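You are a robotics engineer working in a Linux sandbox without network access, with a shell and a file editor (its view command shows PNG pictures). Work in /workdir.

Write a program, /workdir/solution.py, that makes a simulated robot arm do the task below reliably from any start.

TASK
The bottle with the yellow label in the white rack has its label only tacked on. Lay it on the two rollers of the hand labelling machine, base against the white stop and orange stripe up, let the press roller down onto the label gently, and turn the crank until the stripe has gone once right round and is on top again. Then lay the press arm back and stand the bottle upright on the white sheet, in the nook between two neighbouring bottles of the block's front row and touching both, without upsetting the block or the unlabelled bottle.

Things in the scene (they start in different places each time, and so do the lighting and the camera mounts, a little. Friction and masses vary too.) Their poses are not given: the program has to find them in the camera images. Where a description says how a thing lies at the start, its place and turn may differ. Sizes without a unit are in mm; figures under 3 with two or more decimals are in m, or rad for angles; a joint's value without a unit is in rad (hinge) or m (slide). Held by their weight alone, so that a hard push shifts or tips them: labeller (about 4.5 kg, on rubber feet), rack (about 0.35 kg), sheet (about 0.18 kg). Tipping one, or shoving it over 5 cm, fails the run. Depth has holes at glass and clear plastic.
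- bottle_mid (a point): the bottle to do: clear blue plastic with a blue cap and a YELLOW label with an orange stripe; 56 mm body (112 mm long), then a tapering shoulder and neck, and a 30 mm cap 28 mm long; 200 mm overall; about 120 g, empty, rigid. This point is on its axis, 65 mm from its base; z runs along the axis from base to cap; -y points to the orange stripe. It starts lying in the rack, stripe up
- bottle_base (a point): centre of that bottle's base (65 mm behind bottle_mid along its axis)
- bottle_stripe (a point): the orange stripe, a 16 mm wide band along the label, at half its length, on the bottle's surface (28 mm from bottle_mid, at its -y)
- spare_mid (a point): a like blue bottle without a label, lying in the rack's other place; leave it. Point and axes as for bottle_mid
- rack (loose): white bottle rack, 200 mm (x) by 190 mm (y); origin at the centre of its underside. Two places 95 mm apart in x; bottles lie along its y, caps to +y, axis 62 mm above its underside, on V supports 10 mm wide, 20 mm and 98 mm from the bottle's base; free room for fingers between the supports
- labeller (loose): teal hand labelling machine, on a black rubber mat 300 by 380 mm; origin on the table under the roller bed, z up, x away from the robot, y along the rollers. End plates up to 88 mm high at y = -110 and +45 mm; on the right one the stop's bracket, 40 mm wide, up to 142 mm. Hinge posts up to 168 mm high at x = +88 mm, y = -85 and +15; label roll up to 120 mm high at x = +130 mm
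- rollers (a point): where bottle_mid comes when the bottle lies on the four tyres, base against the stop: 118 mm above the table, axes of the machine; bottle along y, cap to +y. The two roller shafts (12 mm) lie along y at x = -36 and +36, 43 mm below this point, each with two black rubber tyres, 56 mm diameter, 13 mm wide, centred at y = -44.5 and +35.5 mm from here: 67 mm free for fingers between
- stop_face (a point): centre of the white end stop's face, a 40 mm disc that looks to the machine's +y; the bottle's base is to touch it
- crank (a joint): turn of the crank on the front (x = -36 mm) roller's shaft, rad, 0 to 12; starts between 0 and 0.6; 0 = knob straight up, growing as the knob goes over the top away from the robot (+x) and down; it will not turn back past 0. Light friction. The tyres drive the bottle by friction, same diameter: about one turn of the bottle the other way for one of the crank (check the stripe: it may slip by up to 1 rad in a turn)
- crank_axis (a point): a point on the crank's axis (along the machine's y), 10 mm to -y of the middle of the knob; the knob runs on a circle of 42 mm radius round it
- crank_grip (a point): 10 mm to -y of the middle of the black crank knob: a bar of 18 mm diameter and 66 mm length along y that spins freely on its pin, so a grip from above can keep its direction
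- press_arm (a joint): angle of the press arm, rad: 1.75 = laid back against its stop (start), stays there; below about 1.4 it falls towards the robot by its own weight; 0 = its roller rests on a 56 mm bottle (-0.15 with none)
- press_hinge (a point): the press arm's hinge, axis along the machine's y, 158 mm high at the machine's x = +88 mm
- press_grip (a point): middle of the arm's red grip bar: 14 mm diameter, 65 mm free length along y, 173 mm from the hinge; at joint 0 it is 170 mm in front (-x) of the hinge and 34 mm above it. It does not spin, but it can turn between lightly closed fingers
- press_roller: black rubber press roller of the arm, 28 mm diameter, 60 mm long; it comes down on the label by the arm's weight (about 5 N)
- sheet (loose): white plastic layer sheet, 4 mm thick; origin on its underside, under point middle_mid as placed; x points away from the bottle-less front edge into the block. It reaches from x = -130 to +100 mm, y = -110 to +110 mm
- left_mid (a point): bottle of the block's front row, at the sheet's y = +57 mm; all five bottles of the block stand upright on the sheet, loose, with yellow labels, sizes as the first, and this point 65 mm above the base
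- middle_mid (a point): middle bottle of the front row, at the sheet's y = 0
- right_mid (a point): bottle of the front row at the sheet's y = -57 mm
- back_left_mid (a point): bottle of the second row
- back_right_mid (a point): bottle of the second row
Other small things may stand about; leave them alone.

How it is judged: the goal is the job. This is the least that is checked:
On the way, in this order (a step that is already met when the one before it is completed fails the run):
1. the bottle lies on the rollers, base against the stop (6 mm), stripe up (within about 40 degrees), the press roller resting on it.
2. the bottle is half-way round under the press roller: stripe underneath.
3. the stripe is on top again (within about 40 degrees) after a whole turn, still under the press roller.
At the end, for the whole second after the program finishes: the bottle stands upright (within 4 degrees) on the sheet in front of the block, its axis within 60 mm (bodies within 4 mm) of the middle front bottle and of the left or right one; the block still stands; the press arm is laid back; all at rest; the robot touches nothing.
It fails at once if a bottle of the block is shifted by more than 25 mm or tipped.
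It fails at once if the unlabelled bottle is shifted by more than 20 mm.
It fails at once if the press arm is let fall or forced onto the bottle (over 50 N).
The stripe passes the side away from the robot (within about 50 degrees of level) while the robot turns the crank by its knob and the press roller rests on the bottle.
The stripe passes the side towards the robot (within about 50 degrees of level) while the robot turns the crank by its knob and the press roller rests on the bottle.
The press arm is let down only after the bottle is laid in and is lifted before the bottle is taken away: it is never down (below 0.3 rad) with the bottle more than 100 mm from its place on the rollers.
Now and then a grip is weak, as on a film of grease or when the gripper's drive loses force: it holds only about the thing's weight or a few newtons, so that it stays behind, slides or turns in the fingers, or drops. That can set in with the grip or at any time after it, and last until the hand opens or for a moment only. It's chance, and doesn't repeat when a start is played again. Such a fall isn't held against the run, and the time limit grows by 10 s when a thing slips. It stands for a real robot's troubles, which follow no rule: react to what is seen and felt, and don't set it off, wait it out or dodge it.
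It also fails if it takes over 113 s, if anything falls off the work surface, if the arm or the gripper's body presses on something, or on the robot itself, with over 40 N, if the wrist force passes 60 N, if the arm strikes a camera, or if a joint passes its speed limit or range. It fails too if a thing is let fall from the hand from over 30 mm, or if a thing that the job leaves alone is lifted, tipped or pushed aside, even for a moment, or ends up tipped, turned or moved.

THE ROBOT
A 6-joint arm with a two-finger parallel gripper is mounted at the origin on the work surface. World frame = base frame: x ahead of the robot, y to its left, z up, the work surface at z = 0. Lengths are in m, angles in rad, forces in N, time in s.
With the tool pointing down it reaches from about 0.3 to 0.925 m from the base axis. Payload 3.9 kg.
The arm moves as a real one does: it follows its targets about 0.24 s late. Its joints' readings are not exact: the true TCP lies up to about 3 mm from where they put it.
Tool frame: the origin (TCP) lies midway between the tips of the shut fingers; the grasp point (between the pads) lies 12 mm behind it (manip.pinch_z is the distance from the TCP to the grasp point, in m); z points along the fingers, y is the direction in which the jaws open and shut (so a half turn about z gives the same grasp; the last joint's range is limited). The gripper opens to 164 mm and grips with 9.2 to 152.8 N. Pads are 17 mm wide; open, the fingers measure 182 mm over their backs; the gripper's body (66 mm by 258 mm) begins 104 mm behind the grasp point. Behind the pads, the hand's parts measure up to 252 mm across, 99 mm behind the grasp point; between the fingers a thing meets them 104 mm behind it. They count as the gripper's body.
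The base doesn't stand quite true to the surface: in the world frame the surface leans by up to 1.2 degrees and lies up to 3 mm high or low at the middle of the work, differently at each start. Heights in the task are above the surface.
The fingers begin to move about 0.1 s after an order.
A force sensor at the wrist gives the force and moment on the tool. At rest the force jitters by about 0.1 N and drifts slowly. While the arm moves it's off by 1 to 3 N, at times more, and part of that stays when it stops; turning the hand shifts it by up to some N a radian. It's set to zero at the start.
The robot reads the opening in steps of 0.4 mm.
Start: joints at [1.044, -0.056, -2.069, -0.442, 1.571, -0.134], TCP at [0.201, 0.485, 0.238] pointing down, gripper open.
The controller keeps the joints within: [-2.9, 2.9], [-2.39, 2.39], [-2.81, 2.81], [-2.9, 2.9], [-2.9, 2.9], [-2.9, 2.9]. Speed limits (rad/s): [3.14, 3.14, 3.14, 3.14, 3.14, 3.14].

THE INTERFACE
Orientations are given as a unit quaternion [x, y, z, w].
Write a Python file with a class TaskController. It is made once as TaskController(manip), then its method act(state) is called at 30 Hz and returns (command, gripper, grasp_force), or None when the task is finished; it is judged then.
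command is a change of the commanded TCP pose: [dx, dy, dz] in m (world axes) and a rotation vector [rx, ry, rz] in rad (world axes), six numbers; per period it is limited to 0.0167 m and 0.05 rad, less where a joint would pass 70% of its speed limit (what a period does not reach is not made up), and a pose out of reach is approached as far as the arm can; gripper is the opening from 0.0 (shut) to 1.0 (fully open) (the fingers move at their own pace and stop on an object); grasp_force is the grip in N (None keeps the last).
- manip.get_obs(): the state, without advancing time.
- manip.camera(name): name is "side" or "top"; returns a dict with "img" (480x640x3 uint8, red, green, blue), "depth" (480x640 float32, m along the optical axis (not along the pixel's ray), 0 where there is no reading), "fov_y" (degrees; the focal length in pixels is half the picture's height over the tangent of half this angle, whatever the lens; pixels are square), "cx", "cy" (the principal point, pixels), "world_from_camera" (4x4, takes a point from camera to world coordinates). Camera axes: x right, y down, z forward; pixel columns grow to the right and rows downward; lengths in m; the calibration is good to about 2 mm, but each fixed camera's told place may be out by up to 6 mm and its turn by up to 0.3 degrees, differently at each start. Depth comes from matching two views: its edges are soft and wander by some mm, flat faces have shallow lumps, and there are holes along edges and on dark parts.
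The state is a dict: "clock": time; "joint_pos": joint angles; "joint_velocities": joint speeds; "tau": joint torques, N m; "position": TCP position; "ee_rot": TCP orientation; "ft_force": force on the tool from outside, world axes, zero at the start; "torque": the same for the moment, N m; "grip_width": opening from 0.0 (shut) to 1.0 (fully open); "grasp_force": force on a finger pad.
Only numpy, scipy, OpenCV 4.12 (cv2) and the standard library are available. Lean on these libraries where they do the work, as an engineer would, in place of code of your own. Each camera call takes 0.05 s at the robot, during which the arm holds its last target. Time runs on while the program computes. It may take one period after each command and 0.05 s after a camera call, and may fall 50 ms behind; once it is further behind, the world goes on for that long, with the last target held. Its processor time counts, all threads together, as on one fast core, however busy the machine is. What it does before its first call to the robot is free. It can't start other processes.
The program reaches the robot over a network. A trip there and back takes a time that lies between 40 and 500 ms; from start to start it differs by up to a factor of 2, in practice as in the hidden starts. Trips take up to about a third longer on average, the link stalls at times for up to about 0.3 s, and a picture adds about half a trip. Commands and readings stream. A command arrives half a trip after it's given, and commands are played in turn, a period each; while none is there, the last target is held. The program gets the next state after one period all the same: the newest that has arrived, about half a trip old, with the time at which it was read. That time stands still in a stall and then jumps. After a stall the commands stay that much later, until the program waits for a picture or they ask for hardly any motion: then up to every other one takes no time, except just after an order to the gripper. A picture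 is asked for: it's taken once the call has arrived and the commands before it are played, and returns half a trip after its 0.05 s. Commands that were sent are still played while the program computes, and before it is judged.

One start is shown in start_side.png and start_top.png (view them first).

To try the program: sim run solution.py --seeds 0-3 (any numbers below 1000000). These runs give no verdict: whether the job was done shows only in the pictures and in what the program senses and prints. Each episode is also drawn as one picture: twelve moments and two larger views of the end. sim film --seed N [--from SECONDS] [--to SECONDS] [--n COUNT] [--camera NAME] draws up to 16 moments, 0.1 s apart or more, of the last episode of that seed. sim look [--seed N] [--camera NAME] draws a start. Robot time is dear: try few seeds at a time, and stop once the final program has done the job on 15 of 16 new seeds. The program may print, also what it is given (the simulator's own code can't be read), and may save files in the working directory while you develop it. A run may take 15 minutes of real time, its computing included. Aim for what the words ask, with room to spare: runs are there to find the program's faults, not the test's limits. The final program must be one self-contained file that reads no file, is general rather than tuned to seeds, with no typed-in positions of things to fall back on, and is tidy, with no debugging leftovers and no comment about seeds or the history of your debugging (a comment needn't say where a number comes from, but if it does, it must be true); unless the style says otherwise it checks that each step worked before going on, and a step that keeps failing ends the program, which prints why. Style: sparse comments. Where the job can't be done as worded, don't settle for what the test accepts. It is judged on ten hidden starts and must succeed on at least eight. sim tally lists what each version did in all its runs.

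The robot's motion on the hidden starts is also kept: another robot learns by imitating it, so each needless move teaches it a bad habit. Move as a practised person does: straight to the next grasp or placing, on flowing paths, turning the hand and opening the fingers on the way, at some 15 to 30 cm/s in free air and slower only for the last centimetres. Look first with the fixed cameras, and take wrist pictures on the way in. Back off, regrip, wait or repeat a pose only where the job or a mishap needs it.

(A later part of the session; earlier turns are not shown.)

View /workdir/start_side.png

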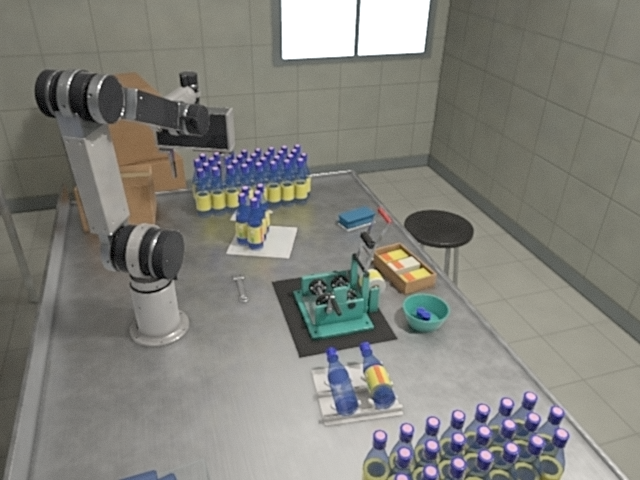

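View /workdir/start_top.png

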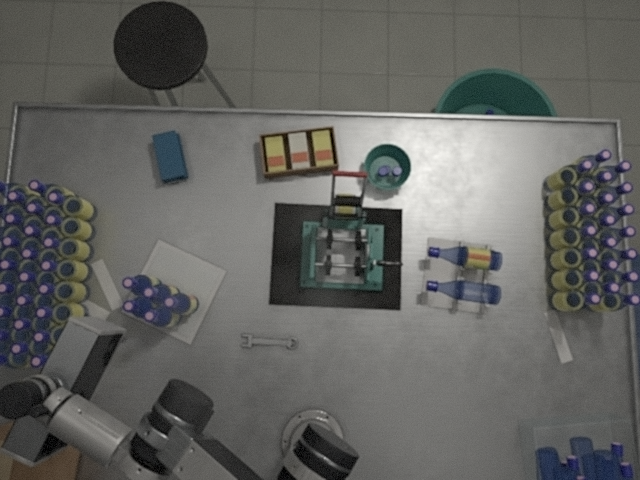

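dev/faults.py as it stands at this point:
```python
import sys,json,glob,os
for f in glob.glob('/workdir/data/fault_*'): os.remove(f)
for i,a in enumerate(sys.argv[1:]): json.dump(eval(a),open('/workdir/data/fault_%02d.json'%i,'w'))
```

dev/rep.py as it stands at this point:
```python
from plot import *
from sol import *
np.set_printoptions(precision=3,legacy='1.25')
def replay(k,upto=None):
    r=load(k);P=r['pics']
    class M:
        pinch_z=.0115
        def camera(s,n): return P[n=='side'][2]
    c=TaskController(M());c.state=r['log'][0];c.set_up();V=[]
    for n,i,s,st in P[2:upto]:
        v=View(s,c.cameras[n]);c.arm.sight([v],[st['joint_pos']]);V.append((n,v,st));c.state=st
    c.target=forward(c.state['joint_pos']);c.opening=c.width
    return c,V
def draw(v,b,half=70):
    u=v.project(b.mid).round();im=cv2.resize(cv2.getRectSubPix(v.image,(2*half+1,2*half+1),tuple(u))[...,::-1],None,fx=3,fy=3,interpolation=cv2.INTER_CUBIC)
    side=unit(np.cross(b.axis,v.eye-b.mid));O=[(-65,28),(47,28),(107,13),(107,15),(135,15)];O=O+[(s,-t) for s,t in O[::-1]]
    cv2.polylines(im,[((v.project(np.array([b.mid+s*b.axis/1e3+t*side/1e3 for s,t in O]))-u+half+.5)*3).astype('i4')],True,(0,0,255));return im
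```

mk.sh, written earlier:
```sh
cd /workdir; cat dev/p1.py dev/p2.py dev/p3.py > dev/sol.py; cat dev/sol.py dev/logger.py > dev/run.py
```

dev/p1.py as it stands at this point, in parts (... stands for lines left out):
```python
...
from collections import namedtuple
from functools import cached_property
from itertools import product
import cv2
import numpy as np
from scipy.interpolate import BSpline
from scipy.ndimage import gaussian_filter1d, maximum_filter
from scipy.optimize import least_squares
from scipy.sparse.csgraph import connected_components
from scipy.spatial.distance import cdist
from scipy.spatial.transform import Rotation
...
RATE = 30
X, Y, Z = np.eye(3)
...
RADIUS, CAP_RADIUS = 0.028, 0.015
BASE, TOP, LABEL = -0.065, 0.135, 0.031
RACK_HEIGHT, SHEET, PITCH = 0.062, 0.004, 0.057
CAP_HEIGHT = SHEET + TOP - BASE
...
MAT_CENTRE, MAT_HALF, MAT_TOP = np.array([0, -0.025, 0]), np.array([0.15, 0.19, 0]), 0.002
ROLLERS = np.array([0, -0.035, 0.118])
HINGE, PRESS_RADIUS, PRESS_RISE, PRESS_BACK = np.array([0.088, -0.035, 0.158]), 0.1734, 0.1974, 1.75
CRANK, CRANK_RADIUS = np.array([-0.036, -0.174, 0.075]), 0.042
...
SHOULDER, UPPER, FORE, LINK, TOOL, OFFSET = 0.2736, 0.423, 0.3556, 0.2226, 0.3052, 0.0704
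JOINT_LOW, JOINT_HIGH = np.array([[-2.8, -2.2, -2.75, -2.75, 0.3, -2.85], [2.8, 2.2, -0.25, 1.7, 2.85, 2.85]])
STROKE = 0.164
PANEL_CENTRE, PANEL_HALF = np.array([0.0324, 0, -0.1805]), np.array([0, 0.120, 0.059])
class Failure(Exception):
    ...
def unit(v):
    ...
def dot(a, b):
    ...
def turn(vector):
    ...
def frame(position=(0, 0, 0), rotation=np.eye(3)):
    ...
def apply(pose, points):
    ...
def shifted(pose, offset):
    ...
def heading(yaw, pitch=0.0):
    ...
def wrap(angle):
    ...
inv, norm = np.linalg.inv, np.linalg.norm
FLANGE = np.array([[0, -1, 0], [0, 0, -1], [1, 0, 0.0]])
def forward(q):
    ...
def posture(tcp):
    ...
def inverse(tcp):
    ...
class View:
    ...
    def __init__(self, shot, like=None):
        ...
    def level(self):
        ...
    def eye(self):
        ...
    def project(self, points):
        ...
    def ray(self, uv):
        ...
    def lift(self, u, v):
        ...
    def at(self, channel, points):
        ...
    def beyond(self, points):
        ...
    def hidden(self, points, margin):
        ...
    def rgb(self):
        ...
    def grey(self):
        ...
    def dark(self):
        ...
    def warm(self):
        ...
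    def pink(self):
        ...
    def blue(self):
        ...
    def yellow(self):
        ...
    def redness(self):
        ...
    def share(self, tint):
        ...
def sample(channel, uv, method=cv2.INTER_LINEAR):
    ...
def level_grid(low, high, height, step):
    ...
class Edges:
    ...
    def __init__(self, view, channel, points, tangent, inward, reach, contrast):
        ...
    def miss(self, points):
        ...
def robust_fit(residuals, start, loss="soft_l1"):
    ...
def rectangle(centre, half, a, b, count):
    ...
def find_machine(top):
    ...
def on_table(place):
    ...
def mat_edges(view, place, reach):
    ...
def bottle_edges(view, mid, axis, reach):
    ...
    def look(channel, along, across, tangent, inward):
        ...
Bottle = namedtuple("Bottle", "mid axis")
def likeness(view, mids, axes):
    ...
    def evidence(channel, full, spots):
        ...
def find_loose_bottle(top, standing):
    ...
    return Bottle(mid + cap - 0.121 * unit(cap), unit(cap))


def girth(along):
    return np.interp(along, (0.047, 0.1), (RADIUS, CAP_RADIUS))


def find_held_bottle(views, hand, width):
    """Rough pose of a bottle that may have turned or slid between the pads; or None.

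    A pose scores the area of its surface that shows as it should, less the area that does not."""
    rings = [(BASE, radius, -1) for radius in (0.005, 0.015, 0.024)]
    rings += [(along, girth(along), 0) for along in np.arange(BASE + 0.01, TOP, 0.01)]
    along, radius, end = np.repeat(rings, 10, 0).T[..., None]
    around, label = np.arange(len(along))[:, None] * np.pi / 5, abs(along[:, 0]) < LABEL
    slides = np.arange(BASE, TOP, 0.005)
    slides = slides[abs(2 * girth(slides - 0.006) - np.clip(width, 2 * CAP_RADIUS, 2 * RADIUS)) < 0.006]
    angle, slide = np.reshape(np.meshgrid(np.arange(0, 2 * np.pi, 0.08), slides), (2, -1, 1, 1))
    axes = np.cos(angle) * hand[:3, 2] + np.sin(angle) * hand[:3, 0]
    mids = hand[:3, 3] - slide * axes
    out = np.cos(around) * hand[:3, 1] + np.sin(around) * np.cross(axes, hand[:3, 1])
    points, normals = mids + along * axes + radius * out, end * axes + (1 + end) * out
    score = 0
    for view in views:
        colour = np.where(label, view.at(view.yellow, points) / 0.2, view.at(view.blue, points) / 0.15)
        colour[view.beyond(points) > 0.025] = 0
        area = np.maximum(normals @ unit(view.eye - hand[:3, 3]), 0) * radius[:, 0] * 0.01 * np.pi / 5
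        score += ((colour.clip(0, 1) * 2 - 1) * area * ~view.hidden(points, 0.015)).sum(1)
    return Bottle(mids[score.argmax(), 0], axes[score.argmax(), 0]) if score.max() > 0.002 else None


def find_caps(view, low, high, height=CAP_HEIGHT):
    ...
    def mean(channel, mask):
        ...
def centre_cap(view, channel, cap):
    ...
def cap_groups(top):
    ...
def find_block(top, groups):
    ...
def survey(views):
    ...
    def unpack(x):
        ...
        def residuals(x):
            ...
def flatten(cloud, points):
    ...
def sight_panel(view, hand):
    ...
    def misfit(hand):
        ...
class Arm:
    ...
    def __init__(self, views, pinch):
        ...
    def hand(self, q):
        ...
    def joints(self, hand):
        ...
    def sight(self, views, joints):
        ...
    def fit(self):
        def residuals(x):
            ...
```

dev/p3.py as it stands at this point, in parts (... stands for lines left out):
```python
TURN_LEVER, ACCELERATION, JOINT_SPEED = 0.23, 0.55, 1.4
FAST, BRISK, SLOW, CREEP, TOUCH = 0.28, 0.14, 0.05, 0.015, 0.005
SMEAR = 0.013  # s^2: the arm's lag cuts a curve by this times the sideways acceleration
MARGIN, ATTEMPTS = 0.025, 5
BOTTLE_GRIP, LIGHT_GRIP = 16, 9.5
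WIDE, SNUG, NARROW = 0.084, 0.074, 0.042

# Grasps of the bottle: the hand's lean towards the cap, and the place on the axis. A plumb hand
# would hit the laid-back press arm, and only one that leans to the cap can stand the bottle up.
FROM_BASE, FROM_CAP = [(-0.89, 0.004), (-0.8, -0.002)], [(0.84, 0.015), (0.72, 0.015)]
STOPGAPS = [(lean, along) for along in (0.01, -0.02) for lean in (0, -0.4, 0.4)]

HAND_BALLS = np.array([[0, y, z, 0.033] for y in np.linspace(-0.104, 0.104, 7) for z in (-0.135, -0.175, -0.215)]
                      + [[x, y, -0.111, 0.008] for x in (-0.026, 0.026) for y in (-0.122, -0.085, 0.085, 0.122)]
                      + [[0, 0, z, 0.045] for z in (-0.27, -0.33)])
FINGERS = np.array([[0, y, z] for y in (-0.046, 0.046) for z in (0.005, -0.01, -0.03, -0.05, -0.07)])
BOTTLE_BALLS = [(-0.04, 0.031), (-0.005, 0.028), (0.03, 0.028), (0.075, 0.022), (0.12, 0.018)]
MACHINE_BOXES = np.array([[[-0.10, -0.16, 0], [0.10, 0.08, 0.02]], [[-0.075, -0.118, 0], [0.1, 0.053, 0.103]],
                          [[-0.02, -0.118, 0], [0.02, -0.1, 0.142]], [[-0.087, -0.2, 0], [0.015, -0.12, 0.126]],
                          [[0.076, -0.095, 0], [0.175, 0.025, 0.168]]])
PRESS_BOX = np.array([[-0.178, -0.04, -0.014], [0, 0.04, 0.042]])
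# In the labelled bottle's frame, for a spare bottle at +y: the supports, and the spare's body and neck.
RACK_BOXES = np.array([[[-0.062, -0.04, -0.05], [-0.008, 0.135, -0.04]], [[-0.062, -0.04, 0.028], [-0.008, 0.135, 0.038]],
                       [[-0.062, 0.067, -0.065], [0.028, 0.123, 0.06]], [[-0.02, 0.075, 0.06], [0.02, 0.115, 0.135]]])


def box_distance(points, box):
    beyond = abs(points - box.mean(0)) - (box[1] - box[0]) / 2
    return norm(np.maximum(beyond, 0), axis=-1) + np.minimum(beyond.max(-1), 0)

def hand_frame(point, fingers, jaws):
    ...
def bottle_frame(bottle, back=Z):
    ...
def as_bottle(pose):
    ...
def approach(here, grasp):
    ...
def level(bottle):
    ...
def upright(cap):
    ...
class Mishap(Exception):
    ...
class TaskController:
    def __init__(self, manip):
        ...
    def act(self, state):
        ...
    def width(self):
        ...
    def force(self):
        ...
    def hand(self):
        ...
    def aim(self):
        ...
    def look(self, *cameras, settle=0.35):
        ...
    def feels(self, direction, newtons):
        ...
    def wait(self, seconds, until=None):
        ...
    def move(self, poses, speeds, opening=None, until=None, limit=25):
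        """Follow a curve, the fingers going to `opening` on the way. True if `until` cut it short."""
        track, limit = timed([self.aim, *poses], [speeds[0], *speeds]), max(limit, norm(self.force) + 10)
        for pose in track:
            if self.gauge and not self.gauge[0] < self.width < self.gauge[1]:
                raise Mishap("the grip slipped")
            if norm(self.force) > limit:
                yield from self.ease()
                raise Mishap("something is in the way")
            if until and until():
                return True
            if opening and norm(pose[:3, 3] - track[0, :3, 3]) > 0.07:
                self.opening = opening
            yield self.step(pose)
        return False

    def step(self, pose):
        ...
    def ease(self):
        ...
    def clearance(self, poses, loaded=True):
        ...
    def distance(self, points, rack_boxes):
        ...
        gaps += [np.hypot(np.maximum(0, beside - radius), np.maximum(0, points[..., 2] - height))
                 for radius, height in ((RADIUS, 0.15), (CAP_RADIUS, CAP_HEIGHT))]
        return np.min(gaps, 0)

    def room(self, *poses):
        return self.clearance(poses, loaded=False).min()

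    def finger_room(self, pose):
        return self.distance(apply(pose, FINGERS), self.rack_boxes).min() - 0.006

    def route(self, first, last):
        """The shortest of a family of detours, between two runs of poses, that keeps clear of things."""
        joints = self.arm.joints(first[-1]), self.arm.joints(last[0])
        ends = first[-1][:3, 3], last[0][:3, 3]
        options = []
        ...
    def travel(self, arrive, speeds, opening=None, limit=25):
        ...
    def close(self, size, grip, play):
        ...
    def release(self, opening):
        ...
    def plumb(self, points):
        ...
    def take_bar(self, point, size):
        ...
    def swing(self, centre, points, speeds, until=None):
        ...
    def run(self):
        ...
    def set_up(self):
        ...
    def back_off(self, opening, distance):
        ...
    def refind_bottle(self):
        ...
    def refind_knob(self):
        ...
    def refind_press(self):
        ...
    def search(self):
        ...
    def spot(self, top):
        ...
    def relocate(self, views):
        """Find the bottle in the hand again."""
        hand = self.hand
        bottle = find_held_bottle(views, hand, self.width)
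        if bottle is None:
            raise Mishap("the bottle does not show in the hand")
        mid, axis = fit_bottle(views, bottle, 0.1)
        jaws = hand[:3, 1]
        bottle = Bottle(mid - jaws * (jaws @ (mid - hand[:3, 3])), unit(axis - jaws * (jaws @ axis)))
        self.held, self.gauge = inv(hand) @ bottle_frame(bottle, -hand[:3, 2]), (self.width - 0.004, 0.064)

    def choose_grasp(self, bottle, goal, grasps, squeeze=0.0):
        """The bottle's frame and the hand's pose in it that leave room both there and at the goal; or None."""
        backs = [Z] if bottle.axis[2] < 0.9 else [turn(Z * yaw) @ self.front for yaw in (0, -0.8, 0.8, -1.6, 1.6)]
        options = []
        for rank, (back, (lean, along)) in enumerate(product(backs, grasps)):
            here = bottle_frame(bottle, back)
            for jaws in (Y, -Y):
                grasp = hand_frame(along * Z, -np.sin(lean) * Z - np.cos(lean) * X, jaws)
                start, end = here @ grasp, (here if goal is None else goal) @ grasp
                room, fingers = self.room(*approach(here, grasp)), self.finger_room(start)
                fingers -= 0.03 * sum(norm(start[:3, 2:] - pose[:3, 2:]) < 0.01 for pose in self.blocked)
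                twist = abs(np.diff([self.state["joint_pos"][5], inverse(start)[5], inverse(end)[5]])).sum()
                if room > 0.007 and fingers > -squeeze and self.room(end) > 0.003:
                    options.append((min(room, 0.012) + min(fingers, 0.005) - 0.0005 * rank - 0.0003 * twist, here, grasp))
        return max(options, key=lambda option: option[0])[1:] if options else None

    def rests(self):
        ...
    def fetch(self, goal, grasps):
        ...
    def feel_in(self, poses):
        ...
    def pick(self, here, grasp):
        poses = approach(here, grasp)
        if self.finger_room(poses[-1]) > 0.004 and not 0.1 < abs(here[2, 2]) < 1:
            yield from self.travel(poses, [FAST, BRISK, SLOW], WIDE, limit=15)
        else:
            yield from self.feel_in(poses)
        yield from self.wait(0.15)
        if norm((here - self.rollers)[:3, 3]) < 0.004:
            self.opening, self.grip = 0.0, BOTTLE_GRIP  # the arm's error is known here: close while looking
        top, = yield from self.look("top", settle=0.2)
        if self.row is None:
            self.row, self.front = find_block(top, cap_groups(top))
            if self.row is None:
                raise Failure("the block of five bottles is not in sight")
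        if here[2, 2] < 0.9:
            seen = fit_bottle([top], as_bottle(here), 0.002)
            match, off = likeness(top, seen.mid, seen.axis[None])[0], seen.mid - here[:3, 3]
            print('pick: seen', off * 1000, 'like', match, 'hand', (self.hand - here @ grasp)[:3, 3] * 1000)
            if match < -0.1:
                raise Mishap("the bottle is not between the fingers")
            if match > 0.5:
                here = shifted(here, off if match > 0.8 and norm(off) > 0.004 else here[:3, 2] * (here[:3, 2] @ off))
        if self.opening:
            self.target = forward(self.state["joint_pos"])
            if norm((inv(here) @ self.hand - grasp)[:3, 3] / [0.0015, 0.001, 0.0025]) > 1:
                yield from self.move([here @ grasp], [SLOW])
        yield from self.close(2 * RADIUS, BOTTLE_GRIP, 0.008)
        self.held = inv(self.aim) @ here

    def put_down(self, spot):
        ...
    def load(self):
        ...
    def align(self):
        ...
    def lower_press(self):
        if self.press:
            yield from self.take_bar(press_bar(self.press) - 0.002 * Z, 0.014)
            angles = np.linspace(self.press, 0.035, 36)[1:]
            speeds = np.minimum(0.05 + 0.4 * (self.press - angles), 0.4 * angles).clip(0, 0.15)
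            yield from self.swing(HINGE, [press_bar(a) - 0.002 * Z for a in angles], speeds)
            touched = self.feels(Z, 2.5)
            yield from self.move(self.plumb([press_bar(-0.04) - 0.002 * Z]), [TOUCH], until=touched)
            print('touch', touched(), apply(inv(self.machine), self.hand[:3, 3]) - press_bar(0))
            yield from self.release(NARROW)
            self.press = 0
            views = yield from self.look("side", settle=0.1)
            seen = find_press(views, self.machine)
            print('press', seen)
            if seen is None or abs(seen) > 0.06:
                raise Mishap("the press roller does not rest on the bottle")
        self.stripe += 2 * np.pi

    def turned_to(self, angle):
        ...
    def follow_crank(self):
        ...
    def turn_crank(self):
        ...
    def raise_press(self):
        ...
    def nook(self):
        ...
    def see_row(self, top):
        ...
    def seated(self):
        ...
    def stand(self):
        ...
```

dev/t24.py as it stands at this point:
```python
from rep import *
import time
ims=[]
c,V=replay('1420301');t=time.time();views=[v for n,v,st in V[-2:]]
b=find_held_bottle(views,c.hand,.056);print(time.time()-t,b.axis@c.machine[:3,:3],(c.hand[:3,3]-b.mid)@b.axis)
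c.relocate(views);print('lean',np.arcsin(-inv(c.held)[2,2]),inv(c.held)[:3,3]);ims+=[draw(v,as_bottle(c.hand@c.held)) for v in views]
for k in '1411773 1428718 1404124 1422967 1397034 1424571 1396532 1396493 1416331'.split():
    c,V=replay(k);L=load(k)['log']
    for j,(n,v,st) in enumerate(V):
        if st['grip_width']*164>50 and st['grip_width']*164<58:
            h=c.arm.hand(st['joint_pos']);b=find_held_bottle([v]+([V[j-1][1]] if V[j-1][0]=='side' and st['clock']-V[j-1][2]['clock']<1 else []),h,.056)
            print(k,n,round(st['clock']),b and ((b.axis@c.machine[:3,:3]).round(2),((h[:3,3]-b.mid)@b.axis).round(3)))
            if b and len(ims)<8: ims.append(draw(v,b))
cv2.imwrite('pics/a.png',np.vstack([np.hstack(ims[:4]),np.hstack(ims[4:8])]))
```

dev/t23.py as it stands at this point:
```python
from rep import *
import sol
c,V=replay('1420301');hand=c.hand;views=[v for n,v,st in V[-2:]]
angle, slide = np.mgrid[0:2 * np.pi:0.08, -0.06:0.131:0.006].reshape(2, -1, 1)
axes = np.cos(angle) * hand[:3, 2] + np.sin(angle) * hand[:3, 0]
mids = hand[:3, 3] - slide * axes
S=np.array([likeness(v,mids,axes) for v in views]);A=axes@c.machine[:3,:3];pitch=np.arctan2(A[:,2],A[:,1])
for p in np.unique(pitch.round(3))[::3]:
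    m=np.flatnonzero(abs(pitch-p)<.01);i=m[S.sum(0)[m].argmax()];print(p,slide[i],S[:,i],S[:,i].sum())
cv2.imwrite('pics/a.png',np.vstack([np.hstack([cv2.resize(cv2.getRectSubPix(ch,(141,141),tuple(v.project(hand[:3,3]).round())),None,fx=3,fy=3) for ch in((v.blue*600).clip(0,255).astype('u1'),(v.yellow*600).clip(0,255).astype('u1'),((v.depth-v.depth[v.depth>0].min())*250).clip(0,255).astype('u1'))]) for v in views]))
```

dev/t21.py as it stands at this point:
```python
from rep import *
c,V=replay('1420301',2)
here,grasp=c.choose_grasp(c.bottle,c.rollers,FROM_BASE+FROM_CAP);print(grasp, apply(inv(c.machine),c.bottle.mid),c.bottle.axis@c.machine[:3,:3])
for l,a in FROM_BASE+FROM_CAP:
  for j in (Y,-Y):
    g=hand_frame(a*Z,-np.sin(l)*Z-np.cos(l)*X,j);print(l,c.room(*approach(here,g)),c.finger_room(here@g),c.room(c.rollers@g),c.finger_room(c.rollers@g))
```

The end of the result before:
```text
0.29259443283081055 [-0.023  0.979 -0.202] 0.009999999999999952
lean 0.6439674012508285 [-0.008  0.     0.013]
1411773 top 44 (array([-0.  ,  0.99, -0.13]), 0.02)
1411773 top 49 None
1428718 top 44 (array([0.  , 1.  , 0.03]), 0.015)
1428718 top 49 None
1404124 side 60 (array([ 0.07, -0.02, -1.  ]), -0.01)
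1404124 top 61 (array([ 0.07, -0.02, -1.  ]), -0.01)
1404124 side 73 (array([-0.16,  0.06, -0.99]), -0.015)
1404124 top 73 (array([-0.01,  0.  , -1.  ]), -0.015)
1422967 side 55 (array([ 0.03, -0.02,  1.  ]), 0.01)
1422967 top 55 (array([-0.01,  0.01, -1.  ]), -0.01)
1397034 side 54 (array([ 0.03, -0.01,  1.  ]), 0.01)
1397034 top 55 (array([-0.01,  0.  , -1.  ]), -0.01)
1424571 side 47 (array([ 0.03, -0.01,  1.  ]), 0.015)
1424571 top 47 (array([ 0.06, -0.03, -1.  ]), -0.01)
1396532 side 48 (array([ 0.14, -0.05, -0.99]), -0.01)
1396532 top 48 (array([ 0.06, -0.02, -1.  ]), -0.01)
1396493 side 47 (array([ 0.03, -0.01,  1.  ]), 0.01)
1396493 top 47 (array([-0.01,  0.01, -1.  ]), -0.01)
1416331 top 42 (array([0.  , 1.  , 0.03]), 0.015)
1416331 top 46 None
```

```bash
cd /workdir; python3 - <<'E'
s=open('dev/p1.py').read()
def rep(a,b):
    global s
    assert s.count(a)==1,a; s=s.replace(a,b)
rep("def find_held_bottle(views, hand, width):","def find_held_bottle(views, hand, width, last_axis):")
rep("""    rings = [(BASE, radius, -1) for radius in (0.005, 0.015, 0.024)]
    rings += [(along, girth(along), 0) for along in np.arange(BASE + 0.01, TOP, 0.01)]
    along, radius, end = np.repeat""","""    rings = [(BASE, radius, -1, 0) for radius in (0.005, 0.015, 0.024)]
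    rings += [(s, girth(s), (girth(s - 0.005) - girth(s + 0.005)) / 0.01, 1) for s in np.arange(BASE + 0.01, TOP, 0.01)]
    along, radius, axial, radial = np.repeat""")
rep("np.arange(0, 2 * np.pi, 0.08), slides","np.arange(-2, 2, 0.08), slides")
rep("axes = np.cos(angle) * hand[:3, 2] + np.sin(angle) * hand[:3, 0]","axes = np.cos(angle) * last_axis + np.sin(angle) * np.cross(hand[:3, 1], last_axis)")
rep("end * axes + (1 + end) * out","axial * axes + radial * out")
open('dev/p1.py','w').write(s)
s=open('dev/p3.py').read()
rep("find_held_bottle(views, hand, self.width)","find_held_bottle(views, hand, self.width, (hand @ self.held)[:3, 2])")
open('dev/p3.py','w').write(s)
s=open('dev/t24.py').read()
s=s.replace("(views,c.hand,.056)","(views,c.hand,.056,c.machine[:3,1]);c.held=inv(c.hand)@c.rollers").replace(",h,.056)",",h,.056,turn(h[:3,1]*.9)@(Z if h[2,3]<.11 else c.machine[:3,1]))")
open('dev/t24.py','w').write(s)
E
sh dev/mk.sh; OPENBLAS_NUM_THREADS=1 python3 dev/t24.py
```

```text
0.19581913948059082 [-0.002  0.971 -0.238] 0.009999732582279727
lean 0.5619444120839782 [-0.007  0.     0.013]
1411773 top 44 (array([-0.  ,  1.  ,  0.06]), 0.015)
1411773 top 49 None
1428718 top 44 (array([0.  , 1.  , 0.06]), 0.015)
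1428718 top 49 None
1404124 side 60 (array([ 0.06, -0.02,  1.  ]), 0.01)
1404124 top 61 (array([ 0.06, -0.02,  1.  ]), 0.01)
1404124 side 73 (array([ 0.06, -0.02,  1.  ]), 0.015)
1404124 top 73 (array([-0.02,  0.01,  1.  ]), 0.015)
1422967 side 55 (array([-0.02,  0.01,  1.  ]), 0.015)
1422967 top 55 (array([ 0.05, -0.03,  1.  ]), 0.015)
1397034 side 54 (array([-0.02,  0.01,  1.  ]), 0.015)
1397034 top 55 (array([ 0.06, -0.02,  1.  ]), 0.01)
1424571 side 47 (array([ 0.06, -0.02,  1.  ]), 0.01)
1424571 top 47 (array([ 0.06, -0.02,  1.  ]), 0.01)
1396532 side 48 (array([-0.09,  0.03,  1.  ]), 0.01)
1396532 top 48 (array([-0.02,  0.01,  1.  ]), 0.015)
1396493 side 47 (array([-0.02,  0.01,  1.  ]), 0.01)
1396493 top 47 (array([-0.02,  0.01,  1.  ]), 0.01)
1416331 top 42 (array([ 0.  ,  1.  , -0.02]), 0.015)
1416331 top 46 None
```

```bash
cd /workdir; python3 dev/faults.py; sim run dev/run.py --seeds 10 2>&1 | tail -30;  python3 dev/faults.py '[["load/travel",1.2,8,0.004]]'; sim run dev/run.py --seeds 11 2>&1 | tail -40
```

```text
seed 10: ran (54.51 s, 1.42 s of it while the program computed)
  peaks (forces smoothed over 0.04 s; joint_speed as a share of its limit): {'wrist_N': 20.62, 'joint_speed': 0.45}
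  printed:
    pick: seen [-0.554 -1.148  0.   ] like 0.5346722 hand [-1.31   1.794  0.511]
    laid [-0.37   0.107 -0.   ] [0.003 1.    0.   ] like [0.572] hand [-2.584 -2.802  1.009]
    stripe 0.10471975511965978
    touch True [-0.    -0.    -0.003]
    press 0.010000000000000175
    stripe 0.0 crank 6.387905062299246 axial [-0.223  0.54  -0.   ]
    push -12.270509385471795
    press 1.7400000000000018
    gaps [313.299 353.478]
    pick: seen [-0.051  0.001  0.   ] like 0.5739098 hand [-1.1   -1.796  0.808]
    cap off [[-1.5 -1.5  0. ]] hand [ 0.205 -0.448 -0.293]
    touch True [-0.172  0.112 -0.901]
    moved [0.048 0.13  0.161]
    gaps [0.009 1.299]
    done
    log 1420301
seed 10 drawn, picture: /workdir/pics/film_31_10.png
1 run
seed 11: ran (108.24 s, 4.21 s of it while the program computed)
  peaks (forces smoothed over 0.04 s; joint_speed as a share of its limit): {'wrist_N': 18.9, 'joint_speed': 0.35}
  printed:
    FAULT [['load/travel', 1.2, 8, 0.004]]
    pick: seen [-0.842  0.046 -0.   ] like 0.9986184 hand [ 1.291 -3.569  3.144]
    inject at 10.0 [-0.047 -0.399  0.125]
    load: the grip slipped
    load: the fingers do not get past the bottle
    load: the fingers do not get past the bottle
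    load: the fingers do not get past the bottle
    pick: seen [-0.897 -0.02  -0.   ] like 0.8367427 hand [-0.297  0.647 -0.112]
    pick: seen [ 0.855  2.723 -0.   ] like 0.7598874 hand [ 0.425 -1.695  1.117]
    laid [-2.127  1.27  -0.   ] [-0.04   0.999 -0.   ] like [0.6] hand [0.594 0.675 0.84 ]
    stripe -0.20943951023931956
    touch True [-0.     0.001 -0.004]
    press 1.6653345369377348e-16
    stripe 0.0 crank 6.133745796940266 axial [0.219 5.247 0.   ]
    push -10.505677121531406
    press 1.7400000000000018
    gaps [269.953 322.29 ]
    pick: seen [-0.893  0.092 -0.   ] like 0.67210585 hand [-0.01   0.901 -0.288]
    cap off [[-1.5 -1.5  0. ]] hand [ 0.403  0.381 -0.367]
    touch True [-0.094  0.161 -0.25 ]
    moved [0.212 0.124 0.062]
    gaps [0.078 0.228]
    done
    log 1423259
seed 11 drawn, picture: /workdir/pics/film_32_11.png
1 run
```

```bash
cd /workdir; OPENBLAS_NUM_THREADS=1 python3 dev/plot.py 1423259 8 72; cat > dev/t25.py <<'E'
from rep import *
c,V=replay(sys.argv[1]);ims=[]
for j,(n,v,st) in enumerate(V):
    if n=='side' and j and V[j-1][0]=='top' and st['clock']-V[j-1][2]['clock']<1.5:
        b=c.spot(V[j-1][1]);b2=fit_bottle([V[j-1][1],v],b,.04)
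        print(round(st['clock']),apply(inv(c.rack),b.mid),b.axis@c.rack[:3,:3],apply(inv(c.rack),b2.mid),b2.axis@c.rack[:3,:3])
        ims.append(np.vstack([draw(V[j-1][1],b2),draw(v,b2)]))
cv2.imwrite('pics/a.png',np.hstack(ims))
E
OPENBLAS_NUM_THREADS=1 python3 dev/t25.py 1423259; sim tally | tail -2
```

View /workdir/pics/a.png

View /workdir/pics/plot.png

```text
version 8, dev/run.py: 2 runs, on seeds 10-11; peak wrist force 21 N, highest fall 98 mm, largest shift of a thing to be left alone 15 mm
The program as it stands hasn't run.
Traceback (most recent call last):
  File "/workdir/dev/t25.py", line 8, in <module>
    cv2.imwrite('pics/a.png',np.hstack(ims))
                             ~~~~~~~~~^^^^^
ValueError: need at least one array to concatenate
```

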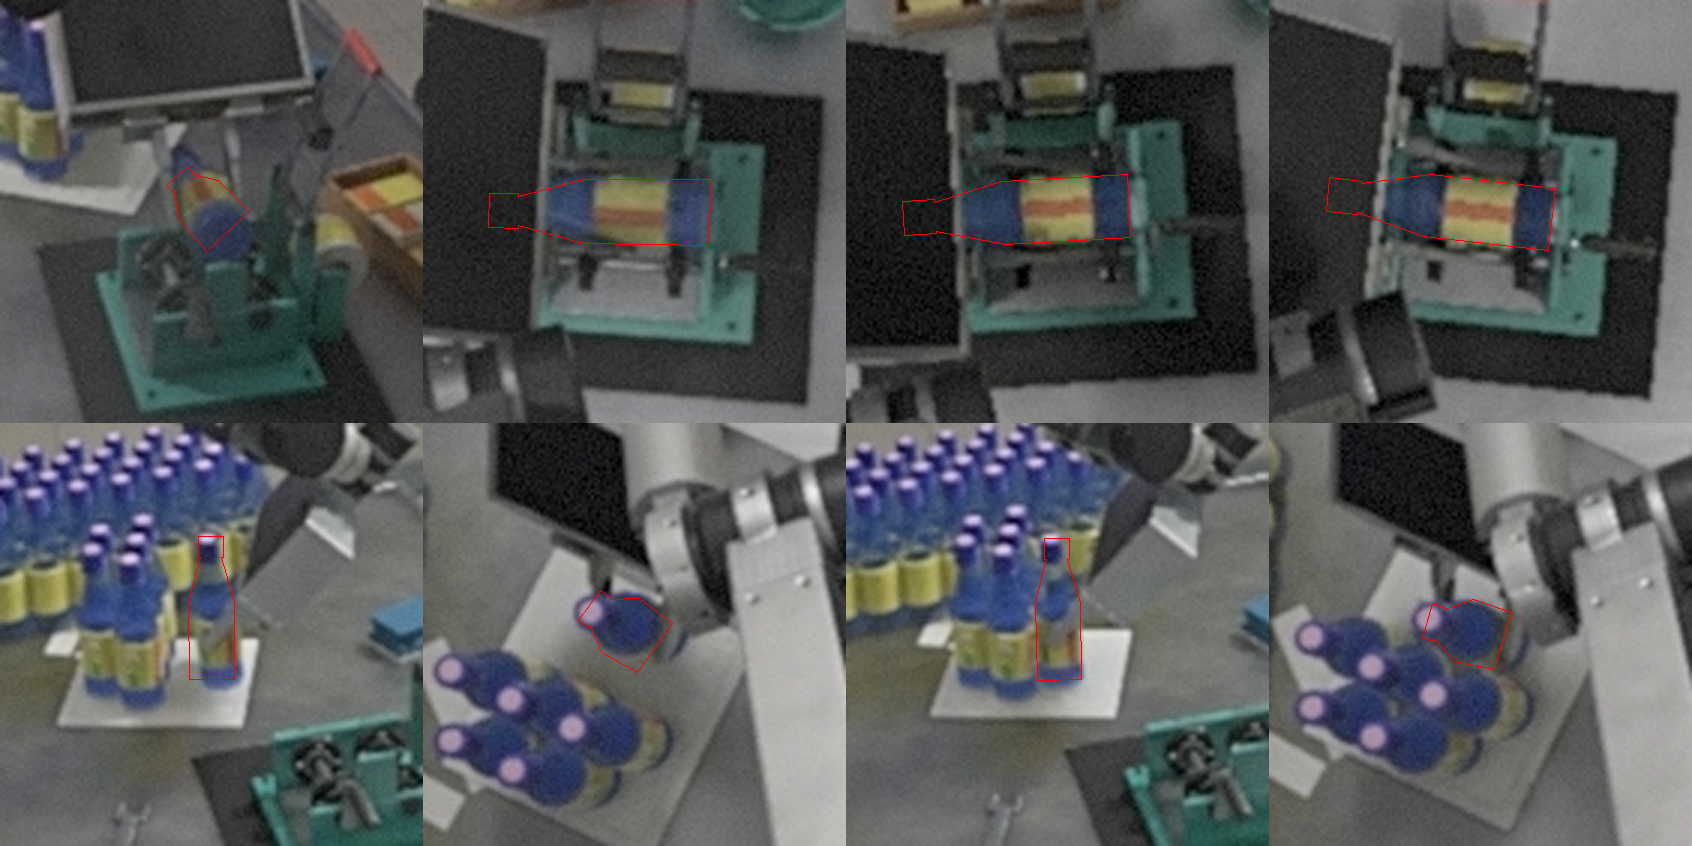

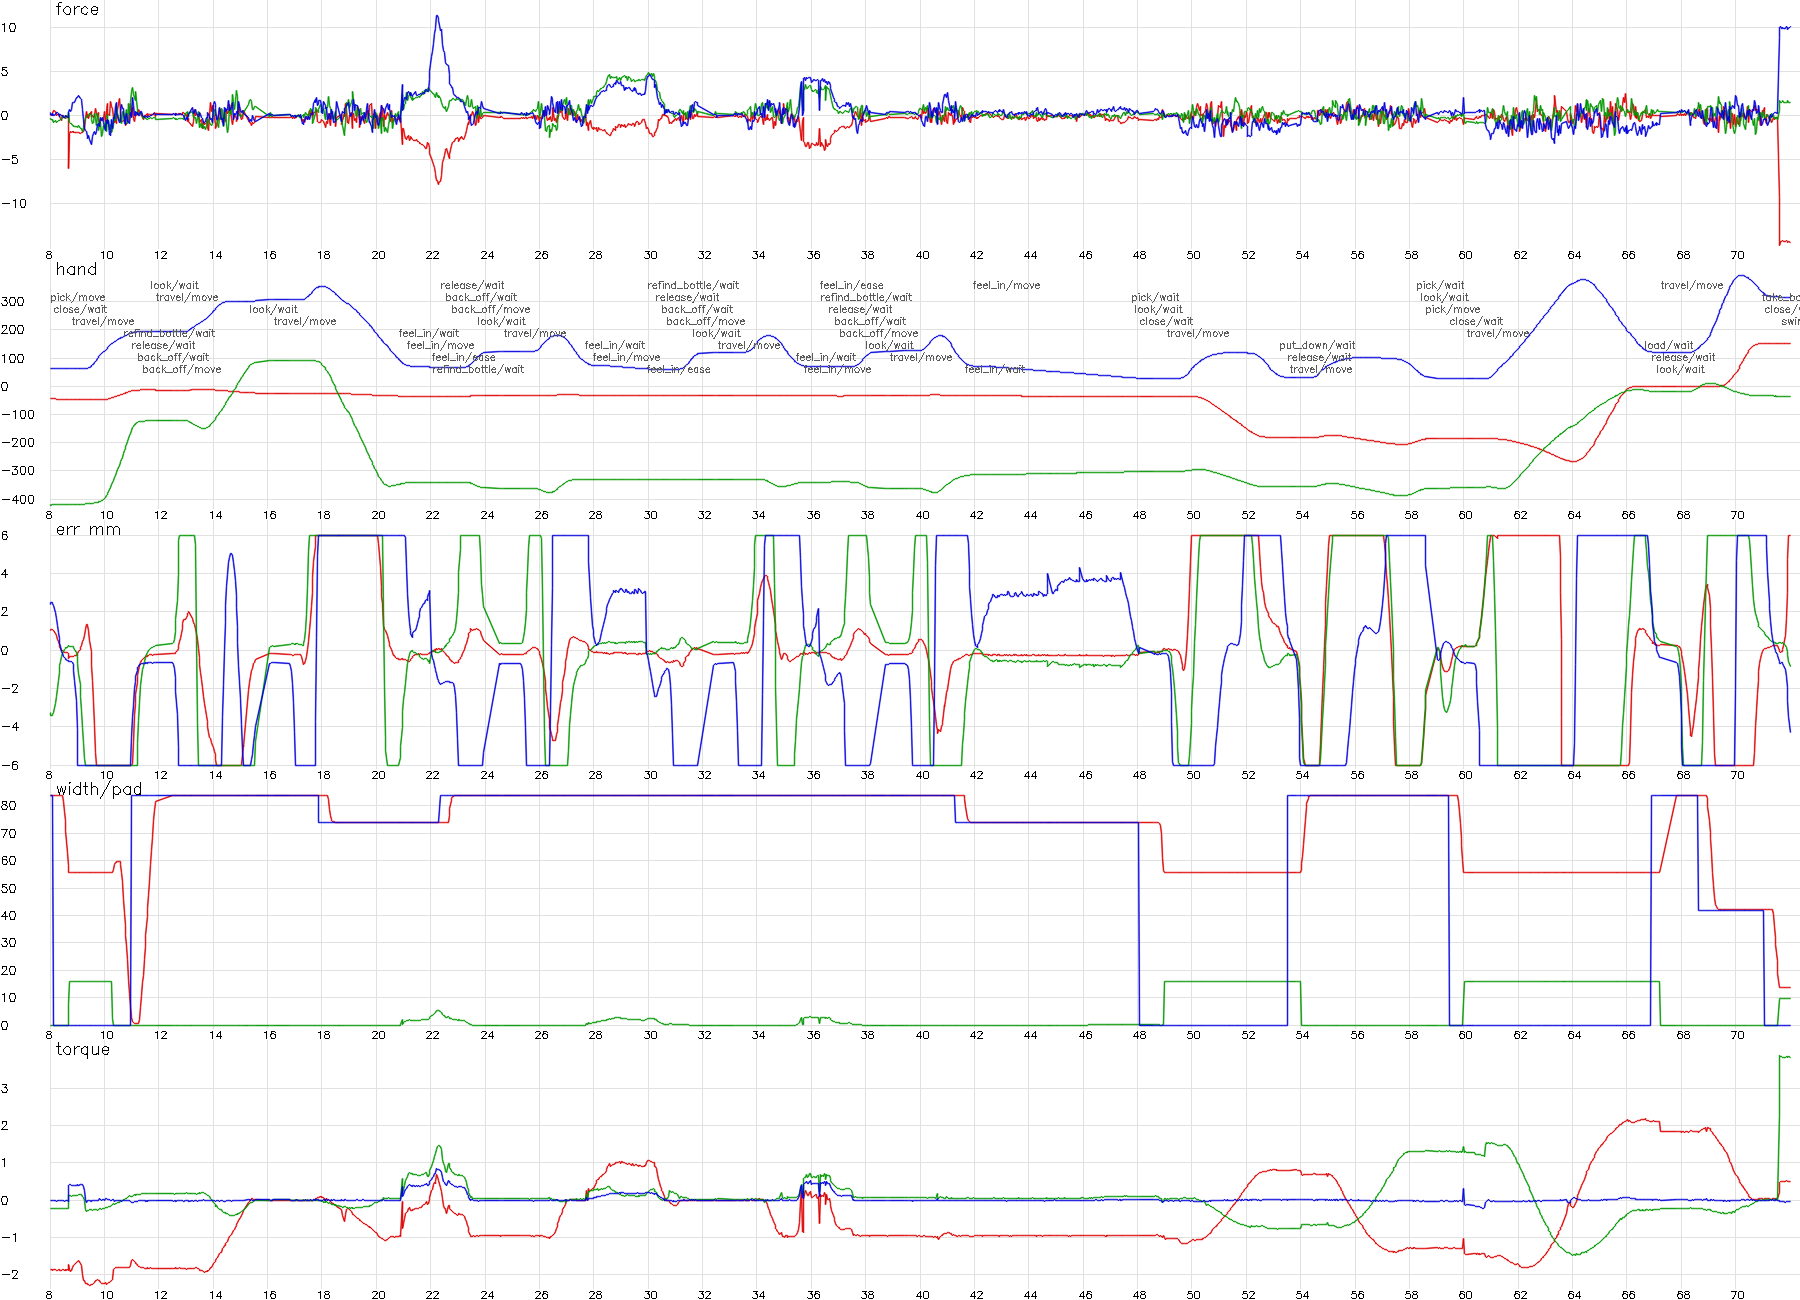

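```bash
cd /workdir; cat > dev/t25.py <<'E'
from rep import *
k=sys.argv[1];c,V=replay(k);L=load(k)['log'];ims=[]
V=[('top',c.cameras['top'],L[0])]+V
for t,th in((0,22),(16,22),(25,29),(33,36),(39,48)):
    n,v,st=min((x for x in V if x[0]=='top'),key=lambda x:abs(x[2]['clock']-t));h=min(L,key=lambda l:abs(l['clock']-th))['hand']
    u=v.project(apply(c.rack,[0,0,.08])).round();half=75
    im=cv2.resize(cv2.getRectSubPix(v.image,(2*half+1,2*half+1),tuple(u))[...,::-1],None,fx=4,fy=4,interpolation=cv2.INTER_CUBIC);P=lambda p:((v.project(p)-u+half+.5)*4).astype('i4')
    for b in c.rack_boxes: cv2.polylines(im,[P(apply(c.rack,[[b[1,0],b[i,1],b[j,2]] for i,j in((0,0),(0,1),(1,1),(1,0))]))],True,(0,255,0))
    for p in P(apply(h,FINGERS[[0,5]])): cv2.circle(im,tuple(p),8,(0,0,255))
    print(st['clock'],c.finger_room(h),apply(inv(c.rack)@h,FINGERS[[0,5]]));ims.append(im)
cv2.imwrite('pics/a.png',np.vstack([np.hstack(ims[:3]),np.hstack(ims[3:]+[ims[0]*0])]))
E
OPENBLAS_NUM_THREADS=1 python3 dev/t25.py 1423259
```

View /workdir/pics/a.png

```text
0.0 -0.008428023612710342 [[ 0.002  0.077  0.071]
 [ 0.002 -0.013  0.085]]
15.8583 -0.008428023612710342 [[ 0.002  0.077  0.071]
 [ 0.002 -0.013  0.085]]
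25.0167 -0.014440149373161579 [[ 0.002  0.083  0.078]
 [ 0.002 -0.007  0.092]]
32.875 -0.009682297227343492 [[ 0.004  0.079  0.069]
 [ 0.004 -0.012  0.086]]
39.2083 -0.016205938599894117 [[-0.037  0.087  0.106]
 [-0.037 -0.003  0.121]]
```

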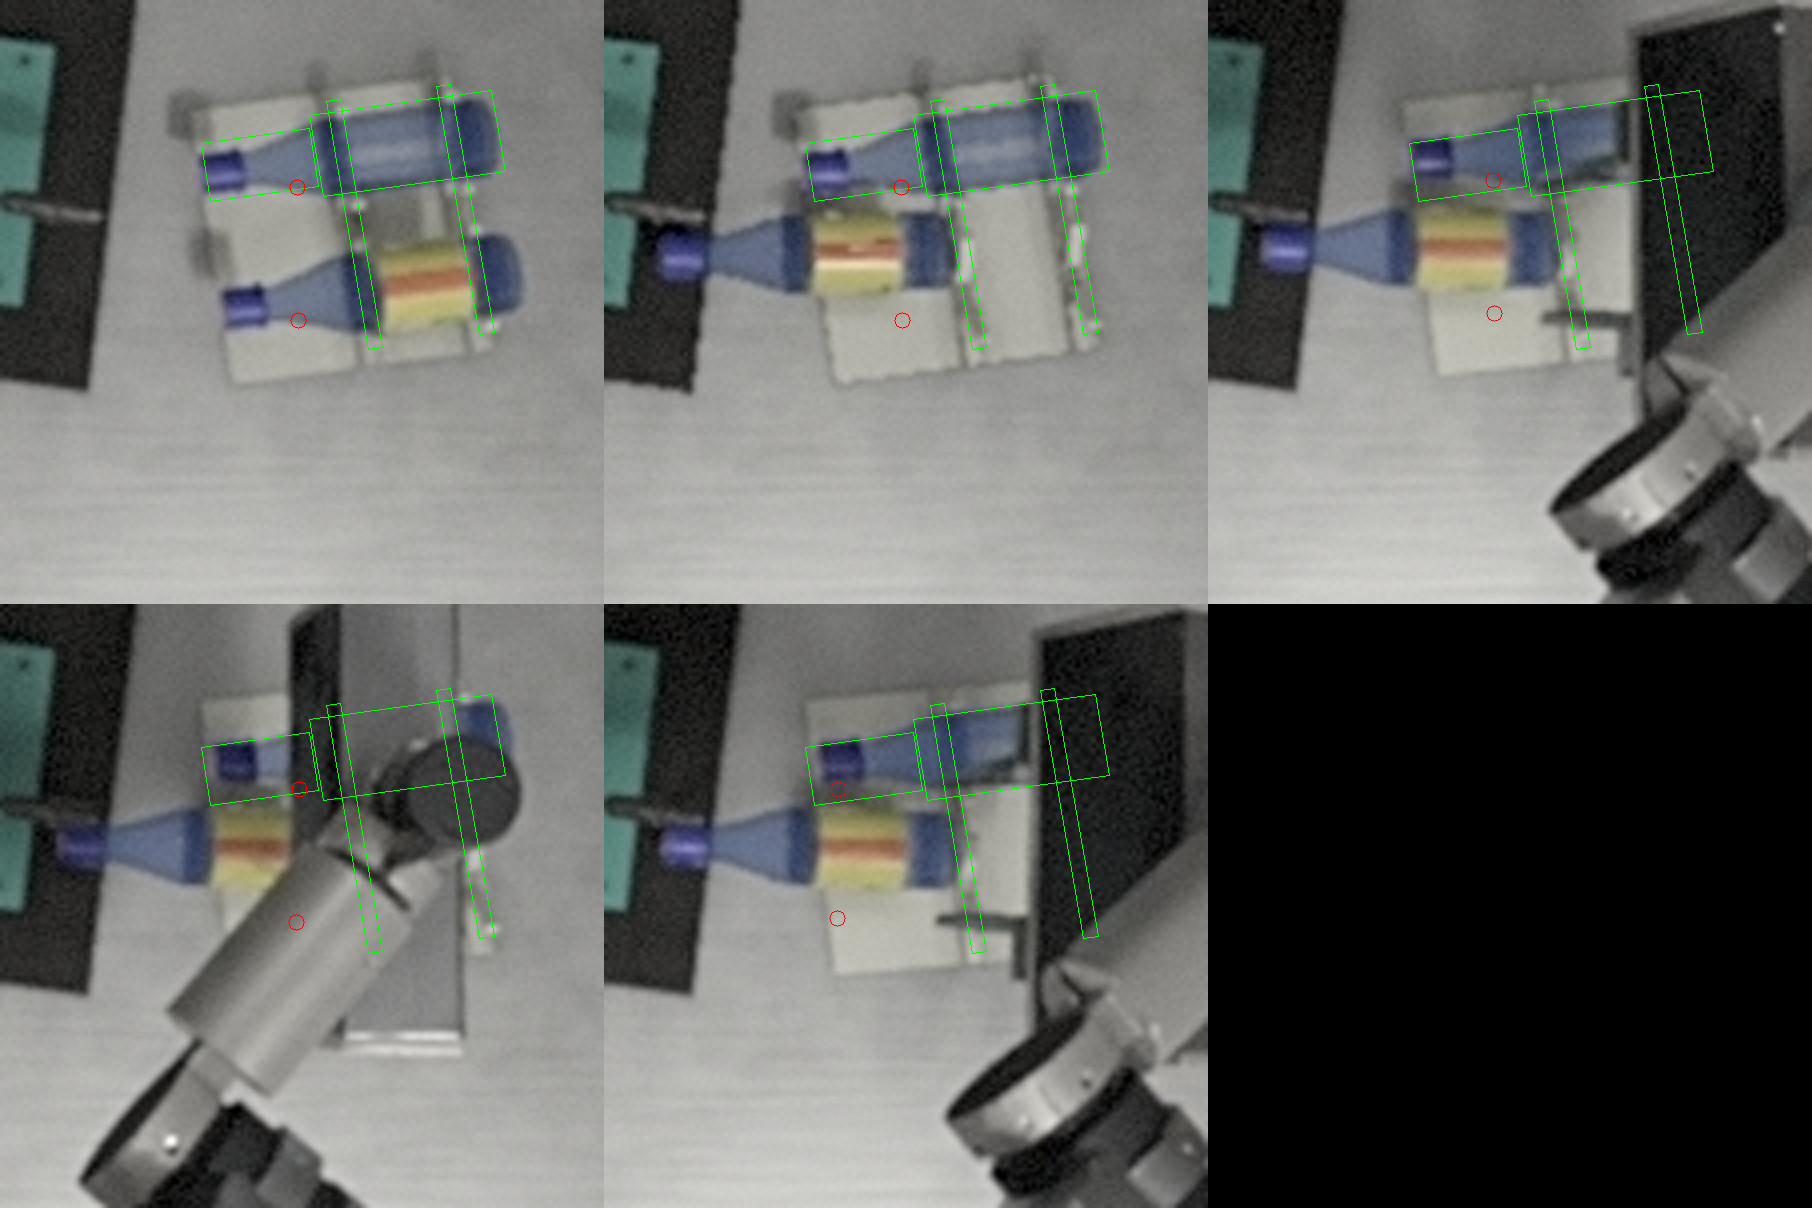

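```bash
cd /workdir; python3 - <<'E'
s=open('dev/p3.py').read()
def rep(a,b,n=1):
    global s
    assert s.count(a)==n,(a,s.count(a)); s=s.replace(a,b)
rep("for along in (0.01, -0.02) for lean","for along in (0.01, -0.025, 0.037) for lean")
rep("""the supports, and the spare's body and neck.""","""the supports, and the spare's body, shoulder and neck.""")
rep("""[0.028, 0.123, 0.06]], [[-0.02, 0.075, 0.06], [0.02, 0.115, 0.135]]])""","""[0.028, 0.123, 0.06]], [[-0.023, 0.072, 0.06], [0.023, 0.118, 0.09]],
                       [[-0.015, 0.08, 0.09], [0.015, 0.11, 0.135]]])""")
rep("FINGERS = np.array([[0, y, z] for y in (-0.046, 0.046) for z in (0.005, -0.01, -0.03, -0.05, -0.07)])\n","")
rep("""    def finger_room(self, pose):
        return self.distance(apply(pose, FINGERS), self.rack_boxes).min() - 0.006
""","""    def finger_room(self, poses, opening):
        fingers = list(product((-0.003, 0.003), (-opening / 2 - 0.004, opening / 2 + 0.004), (0.005, -0.01, -0.03, -0.05)))
        return self.distance(np.array([apply(pose, fingers) for pose in poses]), self.rack_boxes).min() - 0.005
""")
rep("room, fingers = self.room(*approach(here, grasp)), self.finger_room(start)","room, fingers = self.room(*approach(here, grasp)), self.finger_room(approach(here, grasp), SNUG)")
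rep("if self.finger_room(poses[-1]) > 0.004 and","if self.finger_room(poses, WIDE) > 0.003 and")
rep("WIDE, SNUG, NARROW = 0.084, 0.074, 0.042","WIDE, SNUG, NARROW = 0.084, 0.072, 0.042")
rep("""            yield from self.take_bar(press_bar(self.press) - 0.002 * Z, 0.014)
""","""            self.press = min(self.press, PRESS_BACK - 0.008)
            yield from self.take_bar(press_bar(self.press) - 0.002 * Z, 0.014)
""")
# fingers take their new opening even on a short move
rep("""            if opening and norm(pose[:3, 3] - track[0, :3, 3]) > 0.07:""","""            if opening and norm(pose[:3, 3] - track[0, :3, 3]) > 0.06:""")
open('dev/p3.py','w').write(s)
E
sh dev/mk.sh; sed -i 's/c.finger_room(here@g)/c.finger_room(approach(here,g),WIDE)/; s/c.finger_room(c.rollers@g)/c.finger_room(approach(c.rollers,g),WIDE)/' dev/t21.py; OPENBLAS_NUM_THREADS=1 python3 dev/t21.py | tail -8
cat > dev/t26.py <<'E'
from rep import *
c,V=replay('1423259');n,v,st=min(V,key=lambda x:abs(x[2]['clock']-16));c.state=st;b=c.spot(v);print(b)
h,g=c.choose_grasp(b,None,STOPGAPS+FROM_BASE+FROM_CAP,1);print(np.arcsin(-g[2,2]),g[:3,3],c.finger_room(approach(h,g),SNUG),c.room(*approach(h,g)))
for l,a in STOPGAPS+FROM_BASE+FROM_CAP:
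    g=hand_frame(a*Z,-np.sin(l)*Z-np.cos(l)*X,Y);print(l,a,round(c.finger_room(approach(h,g),SNUG),4),round(c.room(*approach(h,g)),4))
E
OPENBLAS_NUM_THREADS=1 python3 dev/t26.py
```

```text
-0.89 -0.05 0.014591169707864383 0.017890251284561315 0.004521724624551045
-0.89 -0.05 0.014591169707864383 0.017890251284561315 0.004521724624551045
-0.8 -0.014332616197394189 0.015999999999999962 0.015512151646820696 0.0043643981805656
-0.8 0.00871859673770299 0.015999999999999962 0.015512151646820696 0.0043643981805656
0.84 0.01872765254914286 0.007937614570235209 0.03230135284489137 0.004428756510880876
0.84 0.01872765254914286 0.007937614570235209 0.03230135284489137 0.004428756510880876
0.72 0.030306434463381056 0.009161835715130299 0.020644749631170245 0.004262817338381107
0.72 0.030306434463381056 0.009161835715130299 0.020644749631170245 0.004262817338381107
Bottle(mid=array([ 0.439, -0.277,  0.029]), axis=array([-0.008,  1.   , -0.   ]))
0.0 [0.   0.   0.01] -0.0016389690975947098 0.04100002195308036
0 0.01 -0.0016 0.041
-0.4 0.01 -0.0064 0.0231
0.4 0.01 -0.0041 0.0145
0 -0.025 -0.0051 0.041
-0.4 -0.025 -0.0069 0.0231
0.4 -0.025 -0.0063 0.0232
0 0.037 -0.0043 0.0354
-0.4 0.037 -0.0039 0.0231
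0.4 0.037 0.0034 -0.0032
-0.89 0.004 -0.007 -0.0193
-0.8 -0.002 -0.0071 -0.0103
0.84 0.015 -0.0043 -0.0399
0.72 0.015 -0.0041 -0.0285
```

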